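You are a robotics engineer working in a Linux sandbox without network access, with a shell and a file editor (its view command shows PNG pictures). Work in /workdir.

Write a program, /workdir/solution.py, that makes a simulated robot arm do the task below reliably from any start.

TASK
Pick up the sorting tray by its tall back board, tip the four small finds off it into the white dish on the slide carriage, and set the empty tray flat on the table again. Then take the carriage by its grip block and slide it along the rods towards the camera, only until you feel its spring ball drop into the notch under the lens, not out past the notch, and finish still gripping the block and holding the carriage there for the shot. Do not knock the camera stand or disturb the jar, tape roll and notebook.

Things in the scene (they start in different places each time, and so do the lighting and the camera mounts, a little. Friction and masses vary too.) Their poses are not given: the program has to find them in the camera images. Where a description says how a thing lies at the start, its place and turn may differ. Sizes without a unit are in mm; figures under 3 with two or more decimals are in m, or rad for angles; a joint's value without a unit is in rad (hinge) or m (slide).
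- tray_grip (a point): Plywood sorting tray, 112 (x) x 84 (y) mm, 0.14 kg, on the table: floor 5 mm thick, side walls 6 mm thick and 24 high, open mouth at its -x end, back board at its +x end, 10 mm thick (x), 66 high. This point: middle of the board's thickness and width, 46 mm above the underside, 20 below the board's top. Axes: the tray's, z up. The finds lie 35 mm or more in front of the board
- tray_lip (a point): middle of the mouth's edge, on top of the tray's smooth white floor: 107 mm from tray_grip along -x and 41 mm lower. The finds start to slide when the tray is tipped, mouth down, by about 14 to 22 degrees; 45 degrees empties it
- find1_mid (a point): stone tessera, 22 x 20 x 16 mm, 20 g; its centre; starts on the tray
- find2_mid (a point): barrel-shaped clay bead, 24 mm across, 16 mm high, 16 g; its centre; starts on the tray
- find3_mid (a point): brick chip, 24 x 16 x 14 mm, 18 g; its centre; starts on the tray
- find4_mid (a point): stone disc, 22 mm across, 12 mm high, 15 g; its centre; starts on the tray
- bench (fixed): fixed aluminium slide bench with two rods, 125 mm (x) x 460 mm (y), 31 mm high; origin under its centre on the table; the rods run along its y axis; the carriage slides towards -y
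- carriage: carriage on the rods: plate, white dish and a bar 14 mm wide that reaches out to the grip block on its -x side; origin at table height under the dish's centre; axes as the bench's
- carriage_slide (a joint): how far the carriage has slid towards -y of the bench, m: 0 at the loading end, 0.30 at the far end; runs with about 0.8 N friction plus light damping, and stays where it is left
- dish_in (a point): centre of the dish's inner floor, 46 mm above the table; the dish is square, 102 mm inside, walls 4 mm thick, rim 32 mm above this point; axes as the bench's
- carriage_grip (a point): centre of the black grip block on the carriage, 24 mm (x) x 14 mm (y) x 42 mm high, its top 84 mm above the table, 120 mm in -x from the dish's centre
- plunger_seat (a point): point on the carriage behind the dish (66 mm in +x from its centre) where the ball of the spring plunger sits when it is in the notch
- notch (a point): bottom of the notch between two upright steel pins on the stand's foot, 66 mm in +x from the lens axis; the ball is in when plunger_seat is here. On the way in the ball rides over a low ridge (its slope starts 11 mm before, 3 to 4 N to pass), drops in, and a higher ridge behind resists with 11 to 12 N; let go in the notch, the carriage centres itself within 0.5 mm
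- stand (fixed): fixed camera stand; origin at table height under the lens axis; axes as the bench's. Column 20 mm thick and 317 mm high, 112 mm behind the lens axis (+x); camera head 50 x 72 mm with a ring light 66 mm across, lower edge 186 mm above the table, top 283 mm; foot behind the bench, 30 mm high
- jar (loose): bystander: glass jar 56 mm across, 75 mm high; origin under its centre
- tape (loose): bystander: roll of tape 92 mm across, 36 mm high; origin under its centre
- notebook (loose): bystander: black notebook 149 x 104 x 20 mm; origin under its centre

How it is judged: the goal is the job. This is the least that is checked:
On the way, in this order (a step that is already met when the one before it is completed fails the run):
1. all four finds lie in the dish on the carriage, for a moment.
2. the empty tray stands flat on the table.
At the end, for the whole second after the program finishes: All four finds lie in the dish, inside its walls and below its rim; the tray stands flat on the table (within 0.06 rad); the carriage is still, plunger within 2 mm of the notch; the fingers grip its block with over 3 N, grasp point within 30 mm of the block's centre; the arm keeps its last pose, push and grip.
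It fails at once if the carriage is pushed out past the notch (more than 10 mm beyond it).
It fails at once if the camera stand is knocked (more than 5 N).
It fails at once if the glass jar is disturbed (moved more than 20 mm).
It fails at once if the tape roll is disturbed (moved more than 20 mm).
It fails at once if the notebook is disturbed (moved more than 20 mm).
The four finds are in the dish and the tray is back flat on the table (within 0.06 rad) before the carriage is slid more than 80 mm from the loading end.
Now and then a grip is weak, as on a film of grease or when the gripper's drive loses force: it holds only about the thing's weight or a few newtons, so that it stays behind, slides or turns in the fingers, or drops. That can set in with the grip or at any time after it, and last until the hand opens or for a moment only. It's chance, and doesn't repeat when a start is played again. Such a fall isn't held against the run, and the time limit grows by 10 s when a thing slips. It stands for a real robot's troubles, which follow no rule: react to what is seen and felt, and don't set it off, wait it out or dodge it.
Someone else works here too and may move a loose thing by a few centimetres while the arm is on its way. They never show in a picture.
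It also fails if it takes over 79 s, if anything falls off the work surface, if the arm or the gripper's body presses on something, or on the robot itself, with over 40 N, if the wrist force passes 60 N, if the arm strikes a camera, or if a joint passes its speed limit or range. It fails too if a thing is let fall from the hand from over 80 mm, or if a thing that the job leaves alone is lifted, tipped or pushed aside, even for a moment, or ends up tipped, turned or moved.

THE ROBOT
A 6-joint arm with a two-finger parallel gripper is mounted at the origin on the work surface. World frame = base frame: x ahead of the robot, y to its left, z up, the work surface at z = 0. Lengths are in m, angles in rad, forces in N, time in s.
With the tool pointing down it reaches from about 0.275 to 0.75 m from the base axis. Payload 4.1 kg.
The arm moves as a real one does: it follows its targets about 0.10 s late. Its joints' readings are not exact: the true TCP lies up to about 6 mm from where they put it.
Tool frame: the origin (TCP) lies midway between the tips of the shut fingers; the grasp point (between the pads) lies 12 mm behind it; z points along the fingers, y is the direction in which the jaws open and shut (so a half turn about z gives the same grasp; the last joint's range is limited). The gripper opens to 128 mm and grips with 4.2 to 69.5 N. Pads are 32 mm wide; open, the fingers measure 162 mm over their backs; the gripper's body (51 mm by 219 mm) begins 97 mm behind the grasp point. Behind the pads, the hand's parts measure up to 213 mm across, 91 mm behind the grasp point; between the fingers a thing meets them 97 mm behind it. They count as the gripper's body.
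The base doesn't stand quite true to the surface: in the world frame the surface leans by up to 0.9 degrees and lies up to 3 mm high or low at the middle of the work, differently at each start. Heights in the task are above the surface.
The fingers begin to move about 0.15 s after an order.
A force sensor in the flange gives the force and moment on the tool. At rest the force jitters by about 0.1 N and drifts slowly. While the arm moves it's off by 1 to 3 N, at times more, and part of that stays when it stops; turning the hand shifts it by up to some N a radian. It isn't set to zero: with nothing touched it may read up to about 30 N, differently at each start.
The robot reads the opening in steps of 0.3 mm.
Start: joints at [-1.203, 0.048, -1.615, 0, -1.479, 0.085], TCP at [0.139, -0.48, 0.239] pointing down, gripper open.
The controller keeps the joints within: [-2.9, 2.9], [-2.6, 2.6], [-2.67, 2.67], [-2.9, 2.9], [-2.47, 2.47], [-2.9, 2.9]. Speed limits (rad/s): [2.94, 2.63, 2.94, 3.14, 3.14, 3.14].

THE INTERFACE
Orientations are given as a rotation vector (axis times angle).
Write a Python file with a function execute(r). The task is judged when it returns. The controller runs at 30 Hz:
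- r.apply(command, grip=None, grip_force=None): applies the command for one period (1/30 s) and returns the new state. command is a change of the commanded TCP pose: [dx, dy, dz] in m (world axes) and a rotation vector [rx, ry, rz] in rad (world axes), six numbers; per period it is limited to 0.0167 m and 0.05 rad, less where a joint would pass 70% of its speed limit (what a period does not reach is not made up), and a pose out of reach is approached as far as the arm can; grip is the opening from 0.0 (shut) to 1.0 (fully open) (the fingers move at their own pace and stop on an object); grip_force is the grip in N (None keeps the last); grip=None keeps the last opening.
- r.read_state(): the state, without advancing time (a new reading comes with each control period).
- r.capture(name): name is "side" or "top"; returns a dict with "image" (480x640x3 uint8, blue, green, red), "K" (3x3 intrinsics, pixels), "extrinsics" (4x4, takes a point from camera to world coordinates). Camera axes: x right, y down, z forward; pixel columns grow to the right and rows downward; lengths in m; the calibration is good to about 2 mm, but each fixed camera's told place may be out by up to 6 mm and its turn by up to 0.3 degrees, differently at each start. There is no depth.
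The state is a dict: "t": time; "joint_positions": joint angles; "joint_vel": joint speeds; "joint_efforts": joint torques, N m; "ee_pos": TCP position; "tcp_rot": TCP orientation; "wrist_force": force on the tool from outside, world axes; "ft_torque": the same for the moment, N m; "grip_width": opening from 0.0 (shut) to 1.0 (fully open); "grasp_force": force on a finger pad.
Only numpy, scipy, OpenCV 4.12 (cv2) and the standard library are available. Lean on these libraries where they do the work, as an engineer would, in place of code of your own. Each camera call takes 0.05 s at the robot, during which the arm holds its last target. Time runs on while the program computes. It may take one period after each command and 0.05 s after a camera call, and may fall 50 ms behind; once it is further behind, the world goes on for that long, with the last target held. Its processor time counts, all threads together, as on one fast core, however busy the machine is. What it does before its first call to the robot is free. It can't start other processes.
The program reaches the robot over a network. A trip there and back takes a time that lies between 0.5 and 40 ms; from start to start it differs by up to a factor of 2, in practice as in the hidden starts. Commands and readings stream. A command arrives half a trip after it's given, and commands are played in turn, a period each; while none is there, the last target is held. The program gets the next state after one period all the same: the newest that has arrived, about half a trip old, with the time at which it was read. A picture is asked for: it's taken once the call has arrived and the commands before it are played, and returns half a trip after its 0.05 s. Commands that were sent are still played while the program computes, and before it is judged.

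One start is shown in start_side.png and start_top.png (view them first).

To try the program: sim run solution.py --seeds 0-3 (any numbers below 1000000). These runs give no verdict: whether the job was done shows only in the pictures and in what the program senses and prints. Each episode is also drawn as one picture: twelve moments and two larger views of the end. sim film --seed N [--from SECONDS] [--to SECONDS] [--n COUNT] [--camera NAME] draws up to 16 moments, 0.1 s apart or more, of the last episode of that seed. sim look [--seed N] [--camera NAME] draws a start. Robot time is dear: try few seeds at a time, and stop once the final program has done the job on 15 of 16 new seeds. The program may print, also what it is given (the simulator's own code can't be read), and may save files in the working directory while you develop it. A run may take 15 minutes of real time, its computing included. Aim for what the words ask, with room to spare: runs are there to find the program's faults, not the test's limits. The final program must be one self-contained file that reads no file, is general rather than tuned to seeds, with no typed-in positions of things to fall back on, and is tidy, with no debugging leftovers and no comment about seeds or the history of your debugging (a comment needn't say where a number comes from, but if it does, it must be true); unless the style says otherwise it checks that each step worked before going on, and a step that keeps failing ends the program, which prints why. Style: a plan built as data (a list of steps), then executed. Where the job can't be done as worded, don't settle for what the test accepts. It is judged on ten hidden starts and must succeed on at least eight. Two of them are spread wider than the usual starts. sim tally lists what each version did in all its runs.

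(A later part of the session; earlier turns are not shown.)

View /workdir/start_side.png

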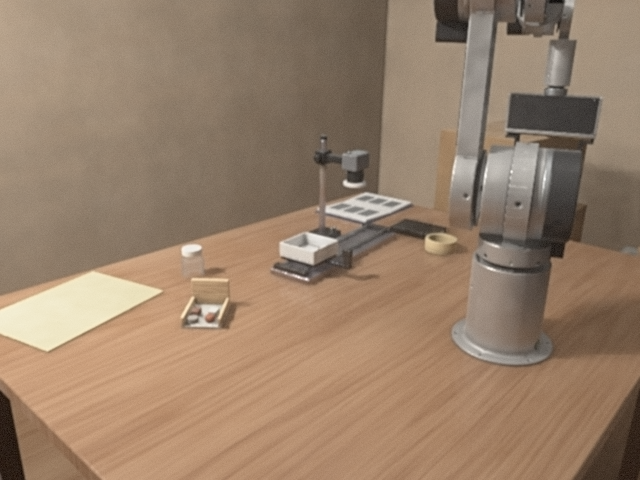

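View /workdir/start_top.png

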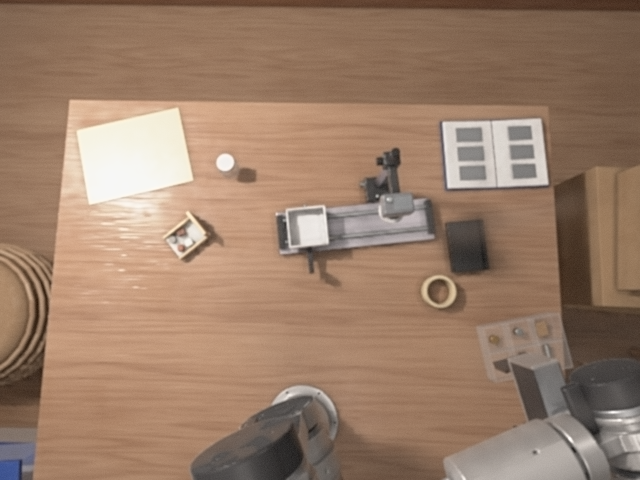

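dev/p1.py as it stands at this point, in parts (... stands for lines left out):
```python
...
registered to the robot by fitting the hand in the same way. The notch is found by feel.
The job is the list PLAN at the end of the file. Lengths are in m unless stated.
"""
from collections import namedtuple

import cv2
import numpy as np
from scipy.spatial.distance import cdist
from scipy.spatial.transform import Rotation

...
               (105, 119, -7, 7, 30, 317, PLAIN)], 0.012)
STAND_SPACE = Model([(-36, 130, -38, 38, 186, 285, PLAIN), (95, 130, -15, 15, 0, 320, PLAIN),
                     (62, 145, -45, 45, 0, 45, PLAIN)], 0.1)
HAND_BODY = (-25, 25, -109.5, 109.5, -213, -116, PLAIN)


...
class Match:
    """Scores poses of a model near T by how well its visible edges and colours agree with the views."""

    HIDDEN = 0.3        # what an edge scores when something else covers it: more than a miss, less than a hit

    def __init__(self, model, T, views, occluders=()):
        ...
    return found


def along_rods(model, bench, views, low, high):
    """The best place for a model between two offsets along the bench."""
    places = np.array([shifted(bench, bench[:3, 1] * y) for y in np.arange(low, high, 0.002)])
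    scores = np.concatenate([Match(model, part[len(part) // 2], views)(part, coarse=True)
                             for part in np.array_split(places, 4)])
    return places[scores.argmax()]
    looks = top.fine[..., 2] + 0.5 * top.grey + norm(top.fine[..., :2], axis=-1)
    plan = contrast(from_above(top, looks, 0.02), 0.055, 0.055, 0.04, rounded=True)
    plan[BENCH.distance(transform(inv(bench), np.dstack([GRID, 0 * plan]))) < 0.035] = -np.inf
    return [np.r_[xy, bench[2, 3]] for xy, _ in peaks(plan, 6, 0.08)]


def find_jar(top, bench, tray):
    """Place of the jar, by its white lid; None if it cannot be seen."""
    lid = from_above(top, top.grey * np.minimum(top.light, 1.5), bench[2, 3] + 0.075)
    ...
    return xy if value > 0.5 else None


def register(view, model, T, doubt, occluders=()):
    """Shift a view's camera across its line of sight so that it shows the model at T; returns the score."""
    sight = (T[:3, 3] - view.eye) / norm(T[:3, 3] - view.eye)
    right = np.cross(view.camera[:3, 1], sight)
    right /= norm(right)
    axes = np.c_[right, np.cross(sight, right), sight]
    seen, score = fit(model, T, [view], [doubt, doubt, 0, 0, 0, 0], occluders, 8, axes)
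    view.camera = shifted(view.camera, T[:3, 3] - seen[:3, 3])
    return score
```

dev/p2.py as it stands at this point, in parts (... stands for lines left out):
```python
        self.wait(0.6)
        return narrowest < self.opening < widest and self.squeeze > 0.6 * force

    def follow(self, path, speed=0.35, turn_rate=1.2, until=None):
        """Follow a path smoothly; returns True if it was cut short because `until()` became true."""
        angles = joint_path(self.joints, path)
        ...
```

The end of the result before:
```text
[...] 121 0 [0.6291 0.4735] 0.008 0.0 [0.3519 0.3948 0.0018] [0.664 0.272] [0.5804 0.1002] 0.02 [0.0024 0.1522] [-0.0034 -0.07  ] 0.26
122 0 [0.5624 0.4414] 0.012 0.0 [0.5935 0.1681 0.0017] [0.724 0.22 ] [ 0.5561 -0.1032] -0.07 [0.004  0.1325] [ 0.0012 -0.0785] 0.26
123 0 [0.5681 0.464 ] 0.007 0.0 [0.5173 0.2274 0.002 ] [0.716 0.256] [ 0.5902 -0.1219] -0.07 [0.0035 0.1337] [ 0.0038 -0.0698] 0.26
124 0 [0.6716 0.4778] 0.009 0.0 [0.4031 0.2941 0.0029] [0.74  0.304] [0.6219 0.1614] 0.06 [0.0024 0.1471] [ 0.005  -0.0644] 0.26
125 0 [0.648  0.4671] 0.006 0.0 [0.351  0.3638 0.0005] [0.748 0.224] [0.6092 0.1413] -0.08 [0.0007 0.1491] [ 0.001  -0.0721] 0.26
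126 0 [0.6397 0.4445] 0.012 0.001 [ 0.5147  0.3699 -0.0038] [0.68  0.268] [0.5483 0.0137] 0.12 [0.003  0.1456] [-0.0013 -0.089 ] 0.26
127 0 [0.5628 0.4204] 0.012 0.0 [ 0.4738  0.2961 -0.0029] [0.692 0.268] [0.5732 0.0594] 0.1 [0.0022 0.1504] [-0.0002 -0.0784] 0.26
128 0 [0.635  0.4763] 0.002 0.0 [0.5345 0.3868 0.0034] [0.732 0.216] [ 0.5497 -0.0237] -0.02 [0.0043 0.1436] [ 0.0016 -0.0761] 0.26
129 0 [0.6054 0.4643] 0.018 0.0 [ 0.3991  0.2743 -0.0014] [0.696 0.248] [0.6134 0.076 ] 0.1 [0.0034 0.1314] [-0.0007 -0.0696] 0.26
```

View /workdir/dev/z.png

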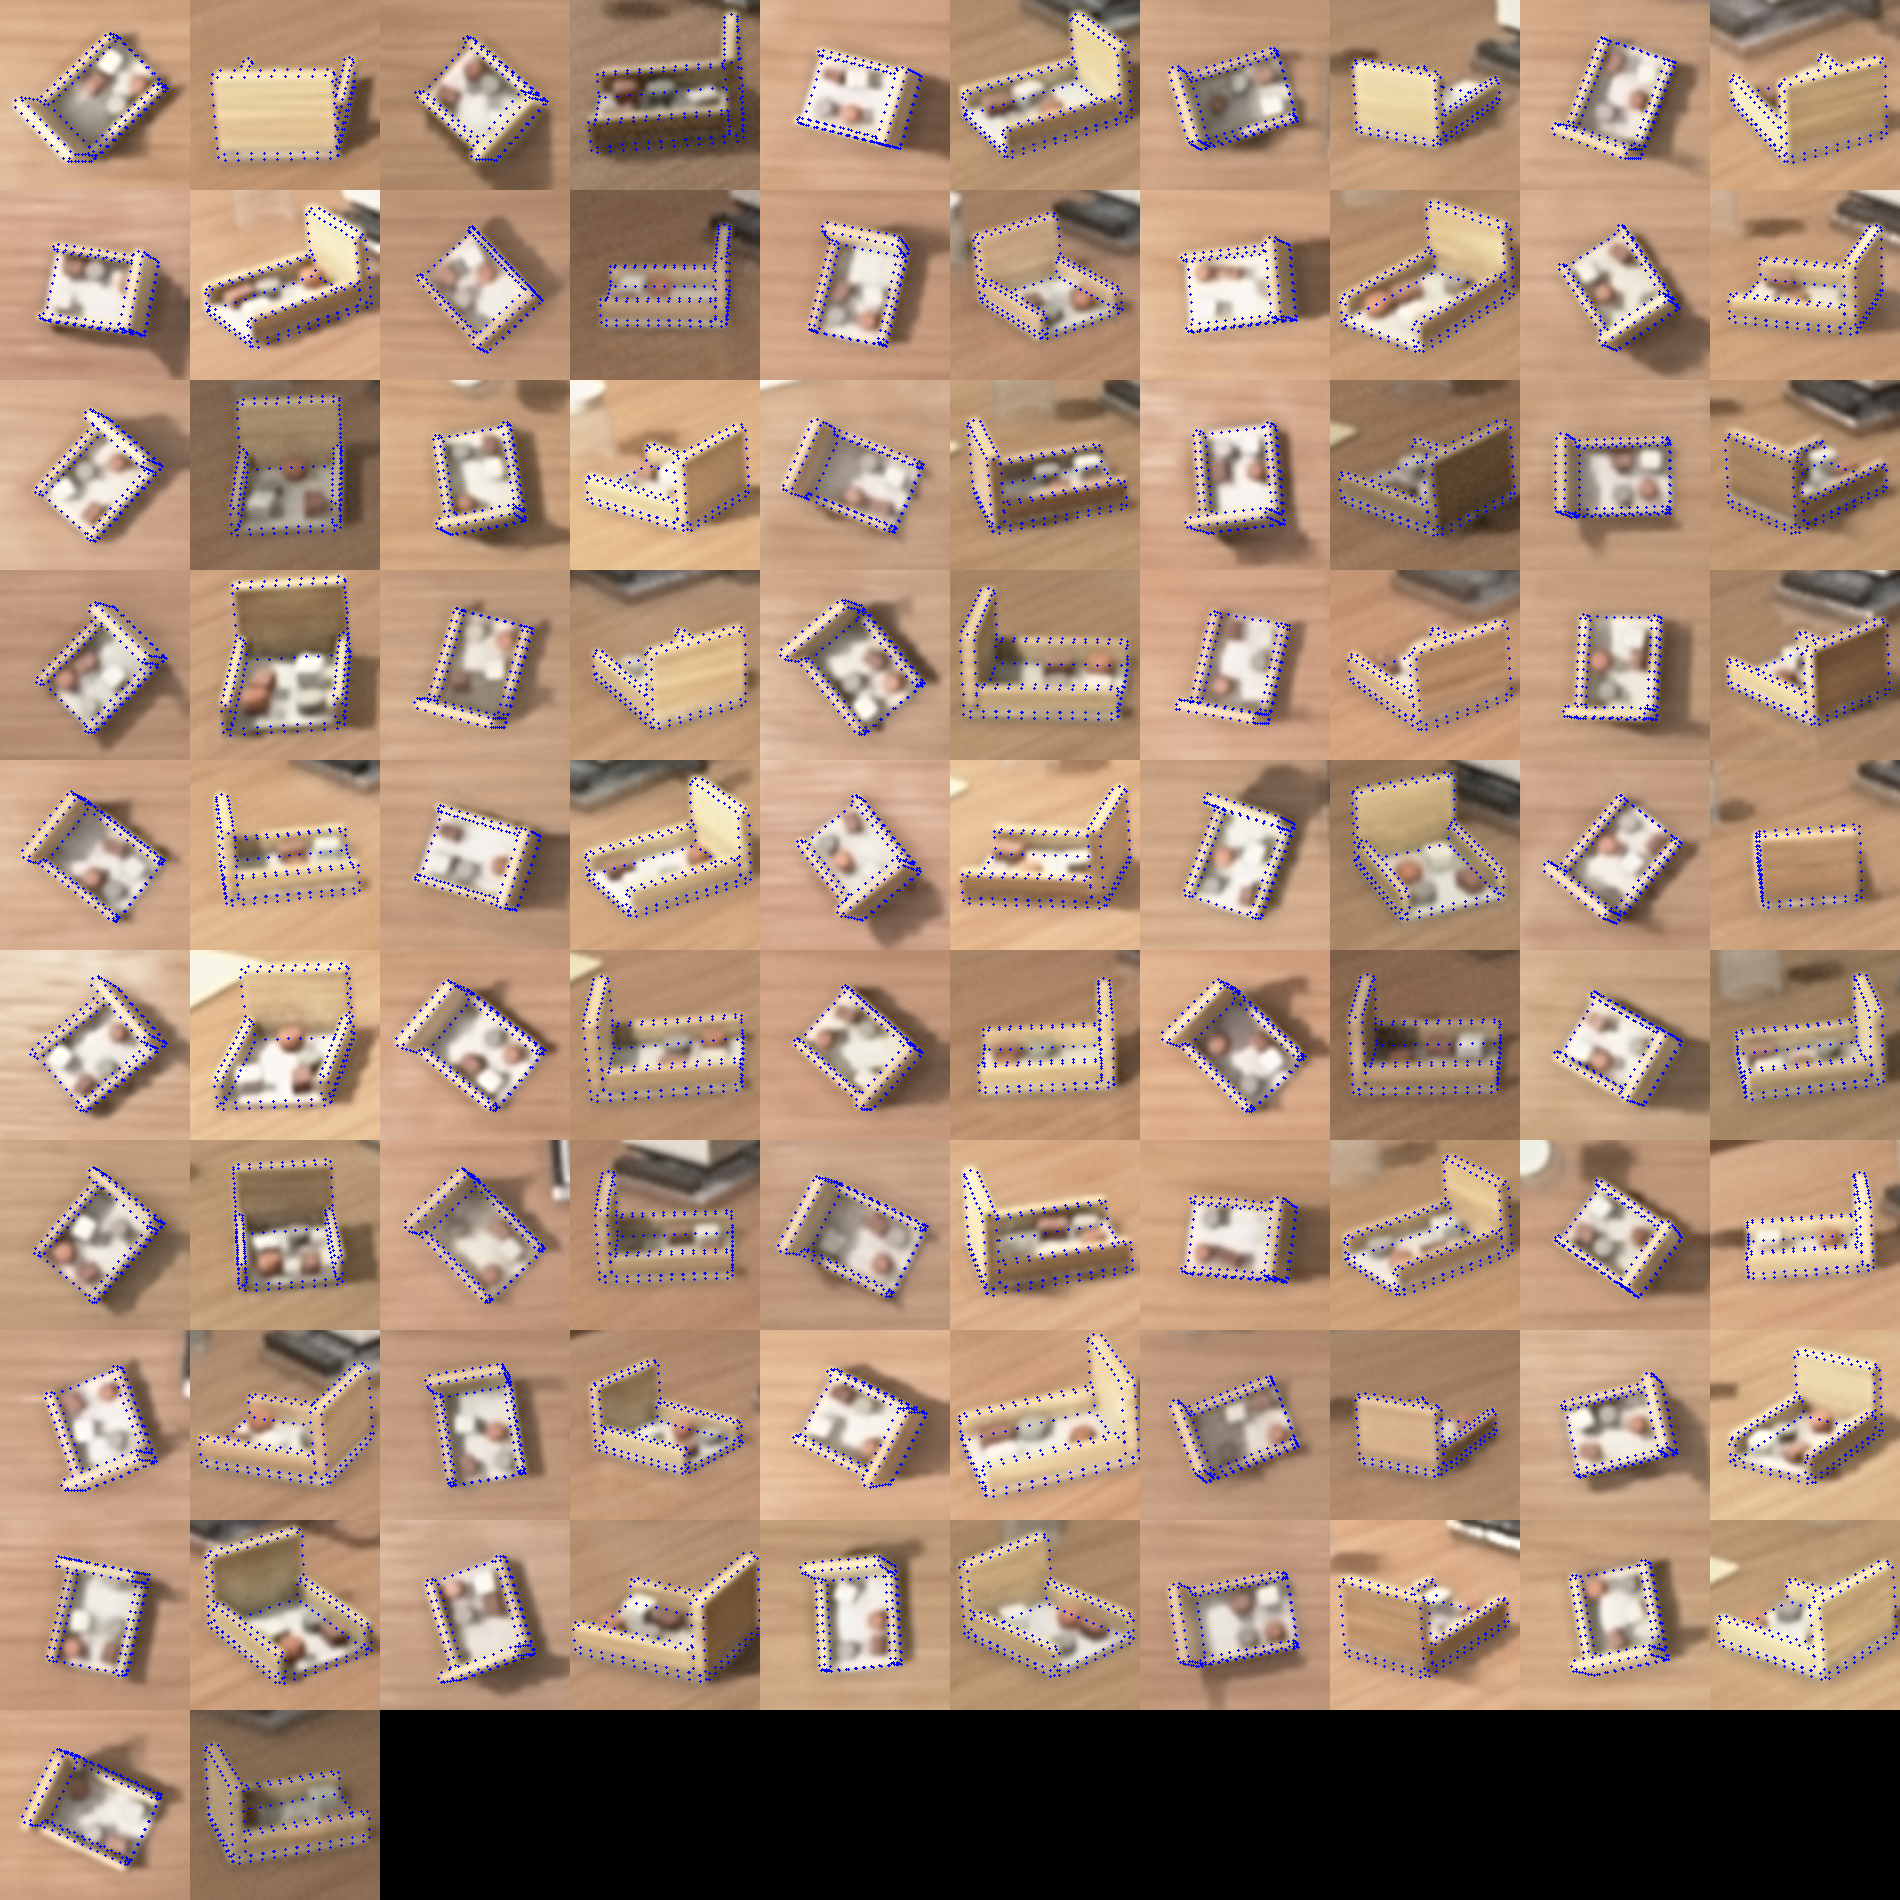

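```bash
cd /workdir/dev
python3 - <<'E'
s=open('p1.py').read()
s=s.replace("HIDDEN = 0.3 ","HIDDEN = 0.42")
s=s.replace("def along_rods(model, bench, views, low, high):","def along_rods(model, bench, views, low, high, occluders=()):").replace("part[len(part) // 2], views)","part[len(part) // 2], views, occluders)")
s=s.replace("    return [np.r_[xy, bench[2, 3]] for xy, _ in peaks(plan, 6, 0.08)]","    found = peaks(plan, 4, 0.08)\n    return [np.r_[xy, bench[2, 3]] for xy, value in found if value >= 0.6 * found[0][1]]")
a=s.index("def find_jar");b=s.index("def register")
s=s[:a]+'''def search_leaning_tray(views, near, table, occluders):
    """The best tray in any attitude, from many random starts round the given poses."""
    rng = np.random.default_rng(0)
    guesses = []
    for T in near:
        for turn in rng.normal(0, 0.3, (40, 3)):
            start = at_height(T @ pose(0, 0, 0, *turn), table + 0.035)
            poses = displaced(start, rng.uniform(-1, 1, (500, 6)) * [0.05, 0.05, 0.035, 0, 0, 0])
            guesses.append(poses[Match(TRAY, start, views, occluders)(poses, coarse=True).argmax()])
    for keep, scale in ((24, 1.0), (8, 0.6), (3, 0.3)):
        guesses.sort(key=lambda T: -Match(TRAY, T, views, occluders)(T[None], coarse=scale == 1)[0])
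        fits = [fit(TRAY, T, views, scale * np.repeat([0.006, 0.12], 3), occluders) for T in guesses[:keep]]
        guesses = [T for T, _ in fits]
    return max(fits, key=lambda f: f[1])


def covered(view, things, z):
    """The cells of the GRID at height z that the things hide from a view, with a small margin."""
    mask = np.zeros(view.grey.shape, np.uint8)
    for model, T in things:
        for low, high in zip(model.low, model.high):
            corners = view.project(transform(T, list(product(*zip(low, high)))))
            cv2.fillConvexPoly(mask, cv2.convexHull(corners.round().astype(np.int32)), 255)
    return from_above(view, cv2.dilate(mask, np.ones((3, 3))), z) > 0


def find_jar(top, table, things, last=None):
    """Pose of the jar, by its white lid, near where it last was; `last` if it cannot be seen."""
    z = table + 0.075
    plan = contrast(from_above(top, top.grey * np.minimum(top.light, 1.5), z), 0.026, 0.026, 0.014, rounded=True)
    plan[ndimage.binary_dilation(covered(top, things, z), iterations=4)] = -np.inf
    if last is not None:
        plan[norm(GRID - last[:2, 3], axis=-1) > 0.08] = -np.inf
    xy, value = peaks(plan, 1, 0)[0]
    return pose(*xy, table) if value > 0.6 else last


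def clay(top, z):
    """The cells that have the colour of the bead and the brick chip."""
    return from_above(top, blur(top.yellow, 0.8), z) < -0.07


def stone_or_clay(top, z, things):
    return (clay(top, z) | (from_above(top, top.grey, z) > 0.5)) & ~covered(top, things, z)


def find_strays(top, z, things, clutter):
    """Find-sized patches that are neither known things nor `clutter`, as poses with x across their length."""
    labels, count = ndimage.label(ndimage.binary_opening(stone_or_clay(top, z, things), np.ones((2, 2))))
    strays = []
    for label in range(1, count + 1):
        patch = labels == label
        if 9 <= patch.sum() <= 90 and clutter[patch].mean() < 0.3:
            spread, axes = np.linalg.eigh(np.cov(GRID[patch].T))
            if spread[0] > 0.0025 ** 2 and spread[1] < 0.016 ** 2:
                strays.append(pose(*GRID[patch].mean(0), z, np.arctan2(axes[1, 0], axes[0, 0])))
    return strays


def clay_area(top, T, half_x, half_y):
    """Area of clay colour within a rectangle centred on T."""
    local = transform(inv(T), np.dstack([GRID, np.full(GRID.shape[:2], T[2, 3])]))
    return (clay(top, T[2, 3]) & np.all(np.abs(local[..., :2]) < [half_x, half_y], axis=-1)).sum() * CELL ** 2


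'''+s[b:]
s=s.replace("from collections import namedtuple\n","from collections import namedtuple\nfrom itertools import product\n").replace("from scipy.spatial.distance","from scipy import ndimage\nfrom scipy.spatial.distance")
s=s.replace("HAND_BODY = ","JAR = Model([(-28, 28, -12, 12, 0, 75, PLAIN), (-12, 12, -28, 28, 0, 75, PLAIN),\n             (-22, 22, -22, 22, 0, 75, PLAIN)], 0.1)\nHAND_BODY = ")
s=s.replace('''so that it shows the model at T; returns the score."""''','''so that it shows the model at T."""''').replace("def register(view, model, T, doubt, occluders=()):","def register(view, model, T, doubt):").replace('''    seen, score = fit(model, T, [view], [doubt, doubt, 0, 0, 0, 0], occluders, 8, axes)
    view.camera = shifted(view.camera, T[:3, 3] - seen[:3, 3])
    return score''','''    seen, _ = fit(model, T, [view], [doubt, doubt, 0, 0, 0, 0], axes=axes)
    return T[:3, 3] - seen[:3, 3]''').replace("Shift a view's camera across its line of sight so that it shows","The shift of a view's camera, across its line of sight, with which it shows")
open('p1.py','w').write(s)

s=open('p2.py').read()
a=s.index("    def follow(")
s=s[:a]+'''    def follow(self, path, speed=0.35, turn_rate=1.2, until=None, braking=0):
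        """Follow a path smoothly. If `until()` becomes true, stop within `braking` periods and return True."""
        angles = joint_path(self.joints, path)
        if angles is None:
            raise StepFailed("the arm cannot reach along the path")
        legs = np.array([difference(A, B) for A, B in zip(path, path[1:])])
        times = np.max([norm(legs[:, :3], axis=1) / speed, norm(legs[:, 3:], axis=1) / turn_rate,
                        np.abs(np.diff(angles, axis=0)).max(1) / 1.5], axis=0) + 1e-6
        pace = np.convolve(np.ones(int(times.sum() / PERIOD) + 1), np.hanning(8 + int(40 * speed))[1:-1])

        def step_to(share):
            s = np.interp(share, np.r_[0, np.cumsum(times)] / times.sum(), range(len(path)))
            k = min(int(s), len(legs) - 1)
            self.step(displaced(path[k], (s - k) * legs[k:k + 1])[0])

        done = 0.0
        for share in pace / pace.sum():
            done += share
            step_to(done)
            if until is not None and until():
                for left in range(braking, 0, -1):
                    done += share * left / (braking + 1)
                    step_to(done)
                return True
        return False

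    def move(self, T, **options):
        return self.follow(line(self.target, T), **options)

    def lower(self, T, speed, limit):
        """Move to T but stop and ease off on contact from below; returns True if there was contact."""
        free = self.wait(0.13)[2]
        touched = self.move(T, speed=speed, until=lambda: self.force[2] - free > limit)
        if touched:
            self.step(raised(self.target, 0.2 * speed))
        return touched
'''
open('p2.py','w').write(s)

s=open('p3.py').read()
head=s[:s.index("# ---------------------------------------------------------------- the job")]
planning=s[s.index("    def pour_path("):s.index("    def tray_lost")]
tail=s[s.index("TRIES = 4"):]
s=head+'''# ---------------------------------------------------------------- the job

BOARD_HOLD = pose(0.051, 0, 0.026) @ DOWN                   # TCP on the tray
BLOCK_HOLD = pose(-0.12, 0, 0.053, np.pi / 2) @ DOWN        # TCP on the carriage
LOOKOUT = pose(0.28, -0.13, 0.2, np.pi / 2) @ DOWN          # TCP out of both cameras' way
LIP = pose(-0.056)                                          # lower edge of the tray's mouth
CARRY_HEIGHT = 0.095                                        # of the tray's underside: clears dish, block and jar
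CLEAR_HEIGHT = 0.115                                        # of the empty hand
POUR_HEIGHT = 0.086                                         # of the lip
POUR_TILT = np.radians(47)
FIND_HEIGHT = 0.012                                         # at which a find on the table is seen
JAW_GAP = 0.038
GOOD_FIT = 0.45
HAND_POINTS = np.vstack([hand_model(JAW_GAP).edges[::2], WRIST.edges])


def nearer_turn(T):
    """Of a grasp and its twin half a turn away, the one nearer the middle of the last joint's range."""
    return min(T, T @ HALF_TURN, key=lambda grasp: abs(last_joint(grasp)))


def backed_off(T, distance):
    return T @ pose(z=-distance)


class Job:
    """What is known of the scene, and the steps that act on it."""

    def __init__(self, robot):
        self.robot = robot
        self.arm = Arm(robot)
        self.side_correction = np.zeros(3)
        self.bench = self.carriage = self.stand = self.tray = self.jar = None
        self.clutter = None         # cells that had a find's colour at the start
        self.strays = []            # finds lying on the table
        self.rest = None            # a free place on the table for the tray
        self.hold = None            # TCP in the tray's frame
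        self.heading = None         # the tray's turn on the bench while it is tipped
        self.tray_force = None
        self.poured = False
        self.slider = None
        self.ridge = None           # where along the rods the low ridge was felt
        self.notch = None           # and where the notch was

    # ---- seeing

    def look(self):
        self.arm.wait(0.17)
        return [View(self.robot.capture("top")), View(self.robot.capture("side"), self.side_correction)]

    def things(self, *left_out):
        """The robot's parts and the things found so far, as (model, pose)."""
        arm = self.arm
        things = {"hand": (hand_model(arm.opening), arm.pose), "wrist": (WRIST, arm.pose),
                  "forearm": (FOREARM, shifted(link_frames(arm.joints)[3] @ pose(y=0.06), arm.offset)),
                  "bench": (BENCH, self.bench), "carriage": (CARRIAGE, self.carriage),
                  "stand": (STAND_SPACE, self.stand), "tray": (TRAY, self.tray), "jar": (JAR, self.jar)}
        return [thing for name, thing in things.items() if name not in left_out and thing[1] is not None]

    def register_hand(self, views, doubt):
        """Line the arm's readings up with where the cameras see the hand."""
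        T = self.arm.pose
        seen, score = fit(hand_model(self.arm.opening), T, views, [doubt] * 3 + [0] * 3, self.things("hand"), 12)
        if score > 0.25:
            self.arm.recalibrate(seen[:3, 3] - T[:3, 3])
        LOG('hand', score, self.arm.offset)

    def track_carriage(self, views):
        """Find the carriage on its rods again; returns True if it has moved."""
        others = self.things("carriage", "bench")
        spread = [0.001, 0.002, 0, 0, 0, 0]
        old, old_score = fit(CARRIAGE, self.carriage, views, spread, others, 6)
        new, score = fit(CARRIAGE, along_rods(CARRIAGE, self.carriage, views, -0.08, 0.05, others), views, spread, others, 6)
        way = (inv(self.carriage) @ (new if score > old_score + 0.02 else old))[1, 3]
        LOG('carriage', old_score, score, way)
        if abs(way) > 0.004:
            self.carriage = self.carriage @ pose(y=way)
        return abs(way) > 0.004

    def track_tray(self, views):
        """Find the standing tray again near where it was; returns True if it has moved."""
        others = self.things("tray")
        seen, score = fit(TRAY, self.tray, views, [0.002, 0.002, 0.001, 0, 0, 0.03], others)
        moved, moved_score = search_tray(views, [np.r_[self.tray[:2, 3], self.rest[2, 3]]], 0.066, others)
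        LOG('tray', score, difference(self.tray, seen), moved_score, difference(self.tray, moved)[[0, 1, 5]])
        if moved_score > score + 0.015:
            seen, score = moved, moved_score
        if score < GOOD_FIT:
            raise StepFailed("lost sight of the tray", "find tray")
        change = difference(self.tray @ BOARD_HOLD, seen @ BOARD_HOLD)
        self.tray = seen
        return norm(change[:2]) > 0.006 or norm(change[3:]) > 0.12

    def tray_slipped(self):
        """Look where the tray sits in the fingers; if it has slipped, note the new hold and return True."""
        views = self.look()
        self.tray = self.arm.pose @ inv(self.hold)
        self.register_hand(views, 0.0015)
        T = self.tray = self.arm.pose @ inv(self.hold)
        others = self.things("tray")
        seen, score = fit(TRAY, T, views, [0.001, 0.002, 0.002, 0, 0, 0], others, axes=T[:3, :3])
        # Between flat pads the board can only slide and turn in its own plane.
        starts = [T @ pose(z=0.05 - drop, roll=roll) @ pose(z=-0.05)
                  for drop in (0.012, 0.028) for roll in (-0.25, 0, 0.25)]
        slid, slid_score = max((fit(TRAY, start, views, [0.001, 0.004, 0.006, 0.1, 0.02, 0], others, 8, T[:3, :3])
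                                for start in starts), key=lambda f: f[1])
        LOG('held', score, difference(T, seen)[:3], slid_score, difference(T, slid), self.arm.opening, self.arm.squeeze)
        if slid_score > score + 0.035:
            seen = slid
        change = difference(T, seen)
        slipped = change[2] < -0.008 or norm(change[:2]) > 0.01 or norm(change[3:]) > 0.15
        if slipped:
            self.tray, self.hold = seen, inv(seen) @ self.arm.pose
        self.track_carriage(views)
        self.jar = find_jar(views[0], self.bench[2, 3], self.things("jar"), self.jar)
        return slipped

    def locate_loose_things(self, views):
        """Find the tray wherever it is, the jar, and any finds on the table."""
        top, table, last = views[0], self.bench[2, 3], self.tray
        others = self.things("tray")
        spots = tray_spots(top, self.bench) + ([] if last is None else [np.r_[last[:2, 3], table]])
        tray, score = search_tray(views, spots, 0.03, others)
        LOG('found', score, tray[:3, 3], self.clearance(TRAY, tray))
        if last is not None and (score < 0.53 or self.clearance(TRAY, tray) < 0.003):
            leaning, leaning_score = search_leaning_tray(views, [last, tray], table, others)
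            LOG('leaning', leaning_score, leaning[:3, 3], tilt_of(leaning))
            if leaning_score > score + 0.02:
                tray, score = leaning, leaning_score
        if score < GOOD_FIT + 0.03 or tilt_of(tray) > 0.8:
            raise StepFailed("cannot see the tray standing so that its board can be gripped")
        self.tray = tray
        self.jar = find_jar(top, table, self.things("jar"), self.jar)
        if self.clutter is None:
            self.rest = tray
            self.clutter = ndimage.binary_dilation(stone_or_clay(top, FIND_HEIGHT, [(TRAY, tray)]))
        self.strays = [T for T in find_strays(top, table + FIND_HEIGHT, self.things(), self.clutter)
                       if min(norm(difference(T, place)[:2]) for place in (tray, self.rest, self.carriage)) < 0.22]
        LOG('strays', [T[:2, 3] for T in self.strays], 'jar', None if self.jar is None else self.jar[:2, 3])

    def tray_is_flat(self):
        return tilt_of(self.tray) < 0.06 and abs(self.tray[2, 3] - self.rest[2, 3]) < 0.01

    # ---- planning and moving

    def clearance(self, model, T):
        """The gap between a model at T and the things on the table other than the tray."""
        return min(other.distance(transform(inv(place) @ T, model.edges)).min()
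                   for other, place in self.things("hand", "wrist", "forearm", "tray"))

    def stand_clearance(self, path):
        points = np.vstack([transform(inv(self.stand) @ T, HAND_POINTS) for T in path])
        return STAND_SPACE.distance(points).min()

    def travel(self, T, height=CLEAR_HEIGHT):
        """Take the hand to T: up, round the base and over the stand if need be, then down."""
        arm = self.arm
        start, end = (at_height(P, max(P[2, 3], height)) for P in (arm.target, T))
        if norm(difference(arm.target, start)) > 0.005:
            arm.move(start, speed=0.2)
        wanted = min(0.04, self.stand_clearance([start, end]) - 0.005)
        for hump in np.arange(0, 0.3, 0.04):
            path = swing(arm.target, end, hump) + [T]
            if self.stand_clearance(path) > max(wanted, 0.01):
                return arm.follow(path, speed=0.4, turn_rate=1.35)
        raise StepFailed("no way past the camera stand")

    def straddle(self, hold, top):
        """Lower the open fingers to `hold`, slowly past the thing's top; returns False if they met something."""
        arm = self.arm
        arm.move(backed_off(hold, top + 0.007), speed=0.12)
        met = arm.lower(backed_off(hold, top - 0.005), 0.015, 5) or arm.lower(hold, 0.025, 5)
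        if met:
            arm.move(backed_off(hold, top + 0.02), speed=0.1)
        return not met

'''+planning+'''    def move_tray(self, path, firmly=False, **options):
        """Follow a path with the tray, watching the grip; `firmly` also stops for a grip that turns weak."""
        arm = self.arm
        free = arm.force

        def trouble():
            if arm.opening < 0.005:
                return StepFailed("the tray slipped out of the fingers", "find tray")
            if firmly and arm.squeeze < 0.5 * self.tray_force:
                return StepFailed("the grip on the tray has turned weak", "bring tray back")
            if arm.force[2] - free[2] > 18:
                return StepFailed("the tray presses on something", "bring tray back")
            return None

        stopped = arm.follow(path, until=trouble, braking=5, **options)
        self.tray = arm.target @ inv(self.hold)
        if stopped:
            raise trouble() or StepFailed("the grip on the tray faltered", "bring tray back")

    # ---- steps with the tray

    def survey(self):
        top, side = self.look()
        self.bench, self.carriage, self.stand, score = find_bench(top)
        LOG('bench', score, self.carriage[:2, 3], yaw_of(self.bench))
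        if score < 0.25:
            raise StepFailed("cannot make out the bench, the carriage and the stand")
        self.side_correction = self.side_correction + register(side, CARRIAGE, self.carriage, 0.008)

    def find_tray(self):
        if self.tray is not None and not np.allclose(self.arm.target, LOOKOUT, atol=0.01):
            self.arm.open(JAW_GAP)
            self.arm.move(backed_off(self.arm.target, 0.04), speed=0.15)
            self.travel(LOOKOUT, height=0.15)
        views = self.look()
        if self.tray is not None:
            self.track_carriage(views)
        self.locate_loose_things(views)

    def gather_stray(self, force):
        """Put one spilled find back on the tray, to be tipped into the dish with the others."""
        arm = self.arm
        if not self.tray_is_flat():
            return None
        if not self.strays:
            return "check finds" if self.poured else None
        stray = at_height(self.strays[0], self.tray[2, 3] + 0.004)
        fingers = hand_model(0.04)

        def room(grasp):
            return min(self.clearance(fingers, grasp), TRAY.distance(transform(inv(self.tray) @ grasp, fingers.edges)).min(),
                       *(fingers.distance(transform(inv(grasp), T[:3, 3])) - 0.008 for T in self.strays[1:]), 0.008)

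        turns = np.radians([0, 90, 15, -15, 75, -75, 30, -30, 60, -60, 45, -45])
        grasp = max((nearer_turn(stray @ pose(yaw=turn) @ pose(y=aside) @ DOWN)
                     for aside in (0, 0.008, -0.008) for turn in turns), key=room)
        if room(grasp) < 0.002:
            raise StepFailed("a spilled find lies where the fingers cannot get round it")
        top = self.look()[0]
        busy = blur(norm(top.fine[..., :2], axis=-1) + 1 - top.grey, 3)
        spot = min((self.tray @ pose(x, y, 0.028) @ DOWN for x in (-0.024, -0.012, 0) for y in (-0.014, 0, 0.014)),
                   key=lambda T: sample(busy, top.project(T[None, None, :3, 3] - [0, 0, 0.013])).item())
        arm.set_jaws(0.04)
        self.travel(raised(grasp, 0.03))
        arm.lower(grasp, 0.02, 4)
        if not arm.close(force, 0.008, 0.034):
            raise StepFailed("missed a spilled find", "find tray")
        self.travel(raised(nearer_turn(spot), 0.008))
        if arm.opening < 0.008:
            raise StepFailed("dropped a spilled find", "find tray")
        arm.lower(nearer_turn(spot), 0.02, 4)
        self.poured = False
        return "find tray"

    def reach_for_tray(self):
        self.hold, self.heading = self.choose_grip()
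        grasp = self.tray @ self.hold
        gaps = (JAW_GAP, 0.032, 0.026, 0.022)
        self.arm.set_jaws(next((gap for gap in gaps if self.clearance(hand_model(gap), grasp) > 0.004), gaps[-1]))
        self.travel(backed_off(grasp, 0.07))
        views = self.look()
        self.register_hand(views, 0.006)
        if self.track_tray(views):
            raise StepFailed("the tray has been moved")

    def grip_tray(self, force):
        arm = self.arm
        arm.move(backed_off(self.tray @ self.hold, 0.05), speed=0.15)
        if self.track_tray(self.look()):
            raise StepFailed("the tray has been moved", "reach for tray")
        if not self.straddle(self.tray @ self.hold, 0.04):
            raise StepFailed("the fingers met something on the way down", "find tray")
        if self.tray_is_flat() and self.clearance(TRAY, self.tray) > 0.012:
            self.rest = self.tray
        self.tray_force = force
        for _ in range(2):
            if arm.close(force, 0.007, 0.013):
                return
            arm.open(0.024)
        raise StepFailed("no firm grip on the back board", "find tray")

    def raise_tray(self, firmly):
        """Lift the tray to carrying height and level it."""
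        tray = self.arm.target @ inv(self.hold)
        height = max(CARRY_HEIGHT, tray[2, 3])
        if tilt_of(tray) > 0.06:
            height = max(height, tray[2, 3] + 0.025)
        level = pose(*tray[:2, 3], height, yaw_of(tray))
        if norm(difference(tray, level)) > 0.004:
            self.move_tray(line(self.arm.target, level @ self.hold), firmly, speed=0.15)

    def lift_tray(self):
        self.raise_tray(firmly=True)
        if self.tray_slipped():
            raise StepFailed("the tray slips in the fingers", "bring tray back")
        return "bring tray back" if self.poured or self.strays else None

    def carry_tray(self):
        goal = self.pour_path(self.heading, self.hold)[0]
        self.move_tray(swing(self.arm.target, goal, 0.005, inv(self.hold)), firmly=True, speed=0.22)
        if self.tray_slipped():
            raise StepFailed("the tray slips in the fingers", "bring tray back")

    def tip_tray(self, rate):
        path = self.pour_path(self.heading, self.hold)
        self.move_tray([self.arm.target] + path[1:], speed=0.2, turn_rate=rate)
        self.arm.wait(0.3)
        self.poured = True
        self.move_tray([raised(T, up) for T, up in zip(path[::-1], np.linspace(0, 0.025, len(path)))])

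    def bring_tray_back(self):
        """Bring the tray over its place on the table, or the nearest free one if something stands there now."""
        shifts = sorted(product(np.linspace(-0.06, 0.06, 7), repeat=2), key=norm)
        places = (shifted(self.rest, [x, y, 0]) for x, y in shifts)
        self.rest = next((T for T in places if self.clearance(TRAY, T) > 0.01
                          and all(norm(difference(T, stray)[:2]) > 0.09 for stray in self.strays)), self.rest)
        if norm(difference(self.tray, self.rest)[[0, 1, 5]] * [1, 1, 0.1]) > 0.01:
            self.raise_tray(firmly=False)
            above = at_height(self.rest, CARRY_HEIGHT + 0.01) @ self.hold
            self.move_tray(swing(self.arm.target, above, 0.005, inv(self.hold)))

    def set_tray_down(self):
        arm = self.arm
        if self.tray[2, 3] > self.rest[2, 3] + 0.042:
            self.move_tray(line(arm.target, raised(self.rest, 0.042) @ self.hold), speed=0.15)
        margin = 0.016 if self.tray_slipped() else 0.009
        if self.tray[2, 3] > self.rest[2, 3] + margin or tilt_of(self.tray) > 0.06:
            self.move_tray(line(arm.target, raised(self.rest, margin) @ self.hold), speed=0.06)
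        # A weak grip gives way before the table is felt, so the pictures decide whether the tray stands.
        touched = arm.lower(raised(self.rest, -0.008) @ self.hold, 0.008, 3)
        LOG('touch', touched, difference(self.rest @ self.hold, arm.pose)[:3])
        arm.open(0.026)
        arm.move(at_height(arm.target, CLEAR_HEIGHT), speed=0.2)
        self.tray = self.rest
        if not self.poured:
            return "find tray"

    def check_finds(self):
        self.travel(LOOKOUT)
        views = self.look()
        self.track_carriage(views)
        self.locate_loose_things(views)
        in_dish = clay_area(views[0], raised(self.carriage, 0.058), 0.051, 0.051)
        on_tray = clay_area(views[0], self.tray @ pose(-0.008, 0, 0.018), 0.044, 0.03)
        LOG('clay', in_dish * 1e6, on_tray * 1e6)
        if not self.tray_is_flat():
            raise StepFailed("the tray does not stand flat", "reach for tray")
        if self.strays or on_tray > 1e-4:
            self.poured = False
            raise StepFailed("not all finds are in the dish", "gather stray")
        if in_dish < 3e-5:
            raise StepFailed("the finds are not seen in the dish")

    # ---- steps with the carriage

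    def reach_for_block(self):
        self.arm.set_jaws(JAW_GAP)
        hold = nearer_turn(self.carriage @ BLOCK_HOLD)
        self.travel(at_height(hold, CLEAR_HEIGHT))
        views = self.look()
        self.register_hand(views, 0.002)
        if self.track_carriage(views):
            raise StepFailed("the carriage has been moved")
        if not self.straddle(hold, 0.031):
            raise StepFailed("the fingers met something on the way down")

    def grip_block(self, force):
        arm = self.arm
        if arm.opening < 0.02:
            arm.open(0.024)
        self.slider = Slider(arm, self.bench, arm.wait(0.4), force)
        if not arm.close(force, 0.011, 0.017):
            raise StepFailed("no firm grip on the block", "reach for block" if arm.opening < 0.011 else None)

    def to_lens(self):
        """How far the cameras say the carriage still has to go."""
        return -self.stand[:3, 3] @ self.bench[:3, 1] - self.slider.position

    def slide_carriage(self, speed, crawl, short):
        """Slide to `short` of the lens; the last stretch is a crawl that shows the force sensor's drift."""
        slider, pace, running = self.slider, 0, []
        while self.to_lens() > short:
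            pace = min(speed, pace + 0.004, crawl + 3 * max(0, self.to_lens() - short - 0.005))
            slider.advance(pace)
            if pace == crawl:
                running.append(slider.push)
            if slider.push > 9:
                raise StepFailed("the carriage meets resistance", "grip block")
        if len(running) > 8:
            slider.zero = slider.zero + slider.axes[:, 1] * (np.median(running) - slider.RUNNING_PUSH)

    def cross_ridge(self, speed):
        """Creep on until the push has risen on the low ridge and falls away behind it."""
        slider, pushes, peak = self.slider, [], 0
        while self.to_lens() > -0.015:
            if self.ridge is not None and slider.position > self.ridge + 0.008:
                return
            slider.advance(speed)
            pushes.append(slider.push)
            push = np.median(pushes[-5:])
            peak = max(peak, push)
            if self.ridge is None and push > 3:
                self.ridge = slider.position
            if self.ridge is not None and (push < min(peak - 3, 0.5) or slider.push > 9):
                LOG('drop', peak, push, slider.position - self.ridge)
                return
        raise StepFailed("felt no ridge before the lens")

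    def feel_notch(self, speed):
        """Follow the ball down into the notch until the ridge behind it is just felt."""
        slider, pushes = self.slider, [0, 0]
        while min(pushes[-2:]) < 2.8:
            if slider.position > self.ridge + 0.015:
                raise StepFailed("felt no notch behind the ridge")
            slider.advance(speed)
            pushes.append(slider.push)
        self.notch = slider.position
        LOG('wall', min(pushes), slider.push, self.notch - self.ridge, self.to_lens())
        if self.notch < self.ridge + 0.007 and slider.push < 9:
            raise StepFailed("the ball is still on the ridge", "cross ridge")

    def hold_carriage(self):
        """Ease the push off, so that the ball rests at the bottom of the notch, and keep the grip."""
        slider = self.slider
        for _ in range(30):
            slider.advance(np.clip(-4e-4 * (slider.push - 1), -0.002, 0.002))
        self.arm.wait(0.3)
        slider.check_grip()
        LOG('end', slider.load, slider.position - self.notch, self.arm.squeeze)
        if abs(slider.position - self.notch) > 0.0012:
            raise StepFailed("the carriage has left the bottom of the notch", "feel notch")


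Step = namedtuple("Step", "name action settings")
PLAN = [
    Step("survey", Job.survey, {}),
    Step("find tray", Job.find_tray, {}),
    Step("gather stray", Job.gather_stray, {"force": 15}),
    Step("reach for tray", Job.reach_for_tray, {}),
    Step("grip tray", Job.grip_tray, {"force": 50}),
    Step("lift tray", Job.lift_tray, {}),
    Step("carry tray", Job.carry_tray, {}),
    Step("tip tray", Job.tip_tray, {"rate": 0.35}),
    Step("bring tray back", Job.bring_tray_back, {}),
    Step("set tray down", Job.set_tray_down, {}),
    Step("check finds", Job.check_finds, {}),
    Step("reach for block", Job.reach_for_block, {}),
    Step("grip block", Job.grip_block, {"force": 20}),
    Step("slide carriage", Job.slide_carriage, {"speed": 0.06, "crawl": 0.008, "short": 0.023}),
    Step("cross ridge", Job.cross_ridge, {"speed": 0.008}),
    Step("feel notch", Job.feel_notch, {"speed": 0.0025}),
    Step("hold carriage", Job.hold_carriage, {}),
]
'''+tail
s=s.replace('''    def advance(self, speed):
        load = self.load
        if self.arm.squeeze < 0.5 * self.grip_force or not 0.01 < self.arm.opening < 0.018:
            raise StepFailed("the grip on the block gave way", "grip block")
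''','''    def check_grip(self):
        if self.arm.squeeze < 0.5 * self.grip_force or not 0.01 < self.arm.opening < 0.018:
            raise StepFailed("the grip on the block gave way", "grip block")

    def advance(self, speed):
        """One period of motion; at speed, the rods' true direction is learnt from the forces across them."""
        self.check_grip()
        load = self.load
''').replace("on the bench's axes\n","on the bench's axes\n    RUNNING_PUSH = 1.0                          # N, about what the free carriage takes\n")
open('p3.py','w').write(s)
E
cat > t5.py <<'E'
from lib import *
o=[]
for sd in sys.argv[1:]:
    S=shots(sd);j0=Job(Fake(S,0));j0.survey();j0.find_tray()
    ks=[k for k in range(4,len(S),2) if S[k][2]['step']=='find tray'];j=jobat(S,ks[0]);j.jar=j0.jar;j.clutter=j0.clutter;V=j.look();t=time.time()
    try:j.track_carriage(V);j.locate_loose_things(V)
    except StepFailed as e:print(e)
    print(sd,time.time()-t)
    o.append(np.hstack([draw(v,[(TRAY,j.tray)],j.carriage[:3,3]+[.02,.12,.04],75,390) for v in V]))
if len(o)%2:o.append(0*o[0])
cv2.imwrite('z.png',np.vstack([np.hstack(o[i:i+2]) for i in range(0,len(o),2)]))
E
OMP_NUM_THREADS=1 python3 t5.py 11 13 16; cp L13.pkl L913.pkl; ./go.sh 15;  ./inj.sh 11 "carry tray" 0.5 drop | grep -v "hand \|carriage 0"
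```

```text
   bench 0.456 [ 0.5422 -0.07  ] -0.111
   found 0.606 [0.5361 0.2581 0.001 ] 0.171
   strays [] jar [0.656 0.26 ]
   carriage 0.588 0.588 -0.0
   found 0.584 [ 0.5524  0.2243 -0.0021] 0.012
   strays [array([0.6796, 0.2076])] jar [0.656 0.26 ]
11 0.53070068359375
   bench 0.486 [0.6289 0.1102] -0.058
   found 0.582 [ 0.5631  0.3543 -0.0013] 0.075
   strays [] jar [0.728 0.268]
   carriage 0.604 0.604 -0.0
   found 0.422 [0.6613 0.1002 0.0001] 0.0
   leaning 0.451 [0.6579 0.098  0.0114] 0.253
cannot see the tray standing so that its board can be gripped
13 2.1602792739868164
   bench 0.524 [0.6012 0.1123] -0.036
   found 0.694 [ 0.3906  0.383  -0.0006] 0.188
   strays [] jar [0.728 0.248]
   carriage 0.593 0.593 -0.0
   found 0.652 [0.5908 0.2396 0.0003] 0.007
   strays [] jar [0.728 0.248]
16 0.7678759098052979
seed 15: ran (44.54 s, 3.53 s of it while the program computed)
  peaks (forces smoothed over 0.04 s; joint_speed as a share of its limit): {'wrist_N': 2.5, 'joint_speed': 0.31}
  printed:
       0.0 > survey
       0.2 bench 0.4688 [0.6042 0.0268] -0.1094
       0.2 > find tray
       0.6 found 0.5372 [ 0.4922  0.2283 -0.0019] 0.0566
       0.6 strays [] jar [0.744 0.2  ]
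       0.6 > gather stray
       0.6 > reach for tray
       4.6 hand 0.4645 [0.0012 0.0018 0.0061]
       4.6 tray 0.4629 [-0.0007 -0.0014  0.0005  0.      0.     -0.0163] 0.4633 [-0.0026 -0.0015 -0.0362]
       4.6 > grip tray
       5.7 tray 0.4287 [ 0.     -0.0002 -0.0001  0.      0.     -0.0016] 0.4354 [-0.0043 -0.0025  0.0024]
    grip tray: lost sight of the tray; going on from 'find tray'
       5.7 > find tray
       11.2 carriage 0.6054 0.6054 -0.0001
       11.2 found 0.5407 [ 0.4922  0.2283 -0.002 ] 0.0567
       11.2 strays [] jar [0.744 0.2  ]
       11.2 > gather stray
       11.2 > reach for tray
       15.1 hand 0.4667 [0.0014 0.0018 0.0062]
       15.1 tray 0.4474 [-0.0008 -0.0015  0.0007  0.      0.     -0.0156] 0.4496 [-0.0016 -0.0022 -0.0338]
    reach for tray: lost sight of the tray; going on from 'find tray'
       15.1 > find tray
       20.4 carriage 0.6067 0.6067 -0.0
       20.4 found 0.5419 [ 0.4922  0.2283 -0.002 ] 0.0567
       20.4 strays [] jar [0.744 0.2  ]
       20.4 > gather stray
       20.4 > reach for tray
       24.3 hand 0.465 [0.0012 0.0022 0.0064]
       24.3 tray 0.4455 [-0.0008 -0.0016  0.0006  0.      0.     -0.0172] 0.4432 [-0.0019 -0.0038 -0.0574]
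    reach for tray: lost sight of the tray; going on from 'find tray'
       24.3 > find tray
       29.7 carriage 0.6072 0.6072 -0.0
       29.7 found 0.5408 [ 0.4922  0.2283 -0.002 ] 0.0567
       29.7 strays [] jar [0.744 0.2  ]
       29.7 > gather stray
       29.7 > reach for tray
       33.5 hand 0.4717 [0.0013 0.0024 0.0064]
       33.5 tray 0.4482 [-0.001  -0.0015  0.0006  0.      0.     -0.0194] 0.4489 [-0.0019 -0.0019 -0.0309]
    reach for tray: lost sight of the tray; going on from 'find tray'
       33.5 > find tray
       38.9 carriage 0.6054 0.6054 -0.0001
       38.9 found 0.5377 [ 0.4921  0.2282 -0.0018] 0.0566
       38.9 strays [] jar [0.744 0.2  ]
       38.9 > gather stray
       38.9 > reach for tray
       42.8 hand 0.4664 [0.001  0.0023 0.0062]
       42.8 tray 0.446 [-0.0005 -0.0009  0.0005  0.      0.     -0.0156] 0.4408 [-0.0036 -0.0038 -0.0268]
    Giving up: 'reach for tray' failed 4 times: lost sight of the tray
    FILE 037b67
seed 15 drawn, picture: /workdir/pics/film_57_15.png
1 run
seed 11: stopped at 79.00 s: out of time (79.0 s, 3.59 s of it while the program computed)
  peaks (forces smoothed over 0.04 s; joint_speed as a share of its limit): {'wrist_N': 21.15, 'joint_speed': 0.4}
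  printed:
       0.0 > survey
       0.2 bench 0.4562 [ 0.5422 -0.07  ] -0.111
       0.2 > find tray
       0.6 found 0.6074 [0.5362 0.2582 0.0011] 0.1713
       0.6 strays [] jar [0.656 0.26 ]
       0.6 > gather stray
       0.6 > reach for tray
       4.5 tray 0.5264 [ 0.     -0.0002  0.0003  0.      0.     -0.0019] 0.5263 [-0.0002 -0.0001 -0.0002]
       4.5 > grip tray
       5.6 tray 0.5091 [-0.0003  0.0001  0.      0.      0.      0.0047] 0.5086 [-0.0003  0.0004 -0.0008]
       9.8 > lift tray
       10.9 held 0.4912 [-0.0002  0.0002  0.0001] 0.5007 [ 0.0005  0.0016 -0.002   0.0475 -0.0045  0.0016] 0.0098 49.9973
       10.9 > carry tray
       11.4 INJECT drop
    carry tray: the grip on the tray has turned weak; going on from 'bring tray back'
       11.8 > bring tray back
    bring tray back: the tray slipped out of the fingers; going on from 'find tray'
       12.2 > find tray
       17.6 found 0.6036 [ 0.545   0.2361 -0.001 ] 0.0207
       17.6 strays [array([0.6327, 0.1876])] jar [0.656 0.26 ]
       17.6 > gather stray
       28.0 > find tray
       34.3 found 0.5992 [ 0.545   0.2362 -0.0016] 0.0207
       34.3 strays [array([0.626 , 0.1885])] jar [0.656 0.26 ]
       34.3 > gather stray
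       44.6 > find tray
       50.9 found 0.6026 [ 0.5449  0.236  -0.0011] 0.0208
       50.9 strays [] jar [0.656 0.26 ]
       50.9 > gather stray
       50.9 > reach for tray
       55.7 tray 0.5362 [ 0.0002 -0.0004 -0.0002  0.      0.     -0.0055] 0.5369 [ 0.0003 -0.0006 -0.0074]
       55.7 > grip tray
       56.8 tray 0.5077 [-0.0002  0.0001 -0.0003  0.      0.      0.0008] 0.5083 [-0.0004 -0.0001 -0.0071]
    grip tray: the fingers met something on the way down; going on from 'find tray'
       61.2 > find tray
       67.2 found 0.6 [ 0.5449  0.2361 -0.0011] 0.0208
       67.2 strays [] jar [0.656 0.26 ]
       67.2 > gather stray
       67.2 > reach for tray
       72.1 tray 0.5344 [ 0.0002 -0.0005 -0.0003  0.      0.     -0.0051] 0.5448 [ 0.0006 -0.0018 -0.0278]
       72.1 > grip tray
       73.1 tray 0.509 [ 0.      0.     -0.0003  0.      0.      0.    ] 0.5084 [-0.0004 -0.0004 -0.0179]
    grip tray: the fingers met something on the way down; going on from 'find tray'
       77.5 > find tray
seed 11 drawn, picture: /workdir/pics/film_58_11.png
1 run
```

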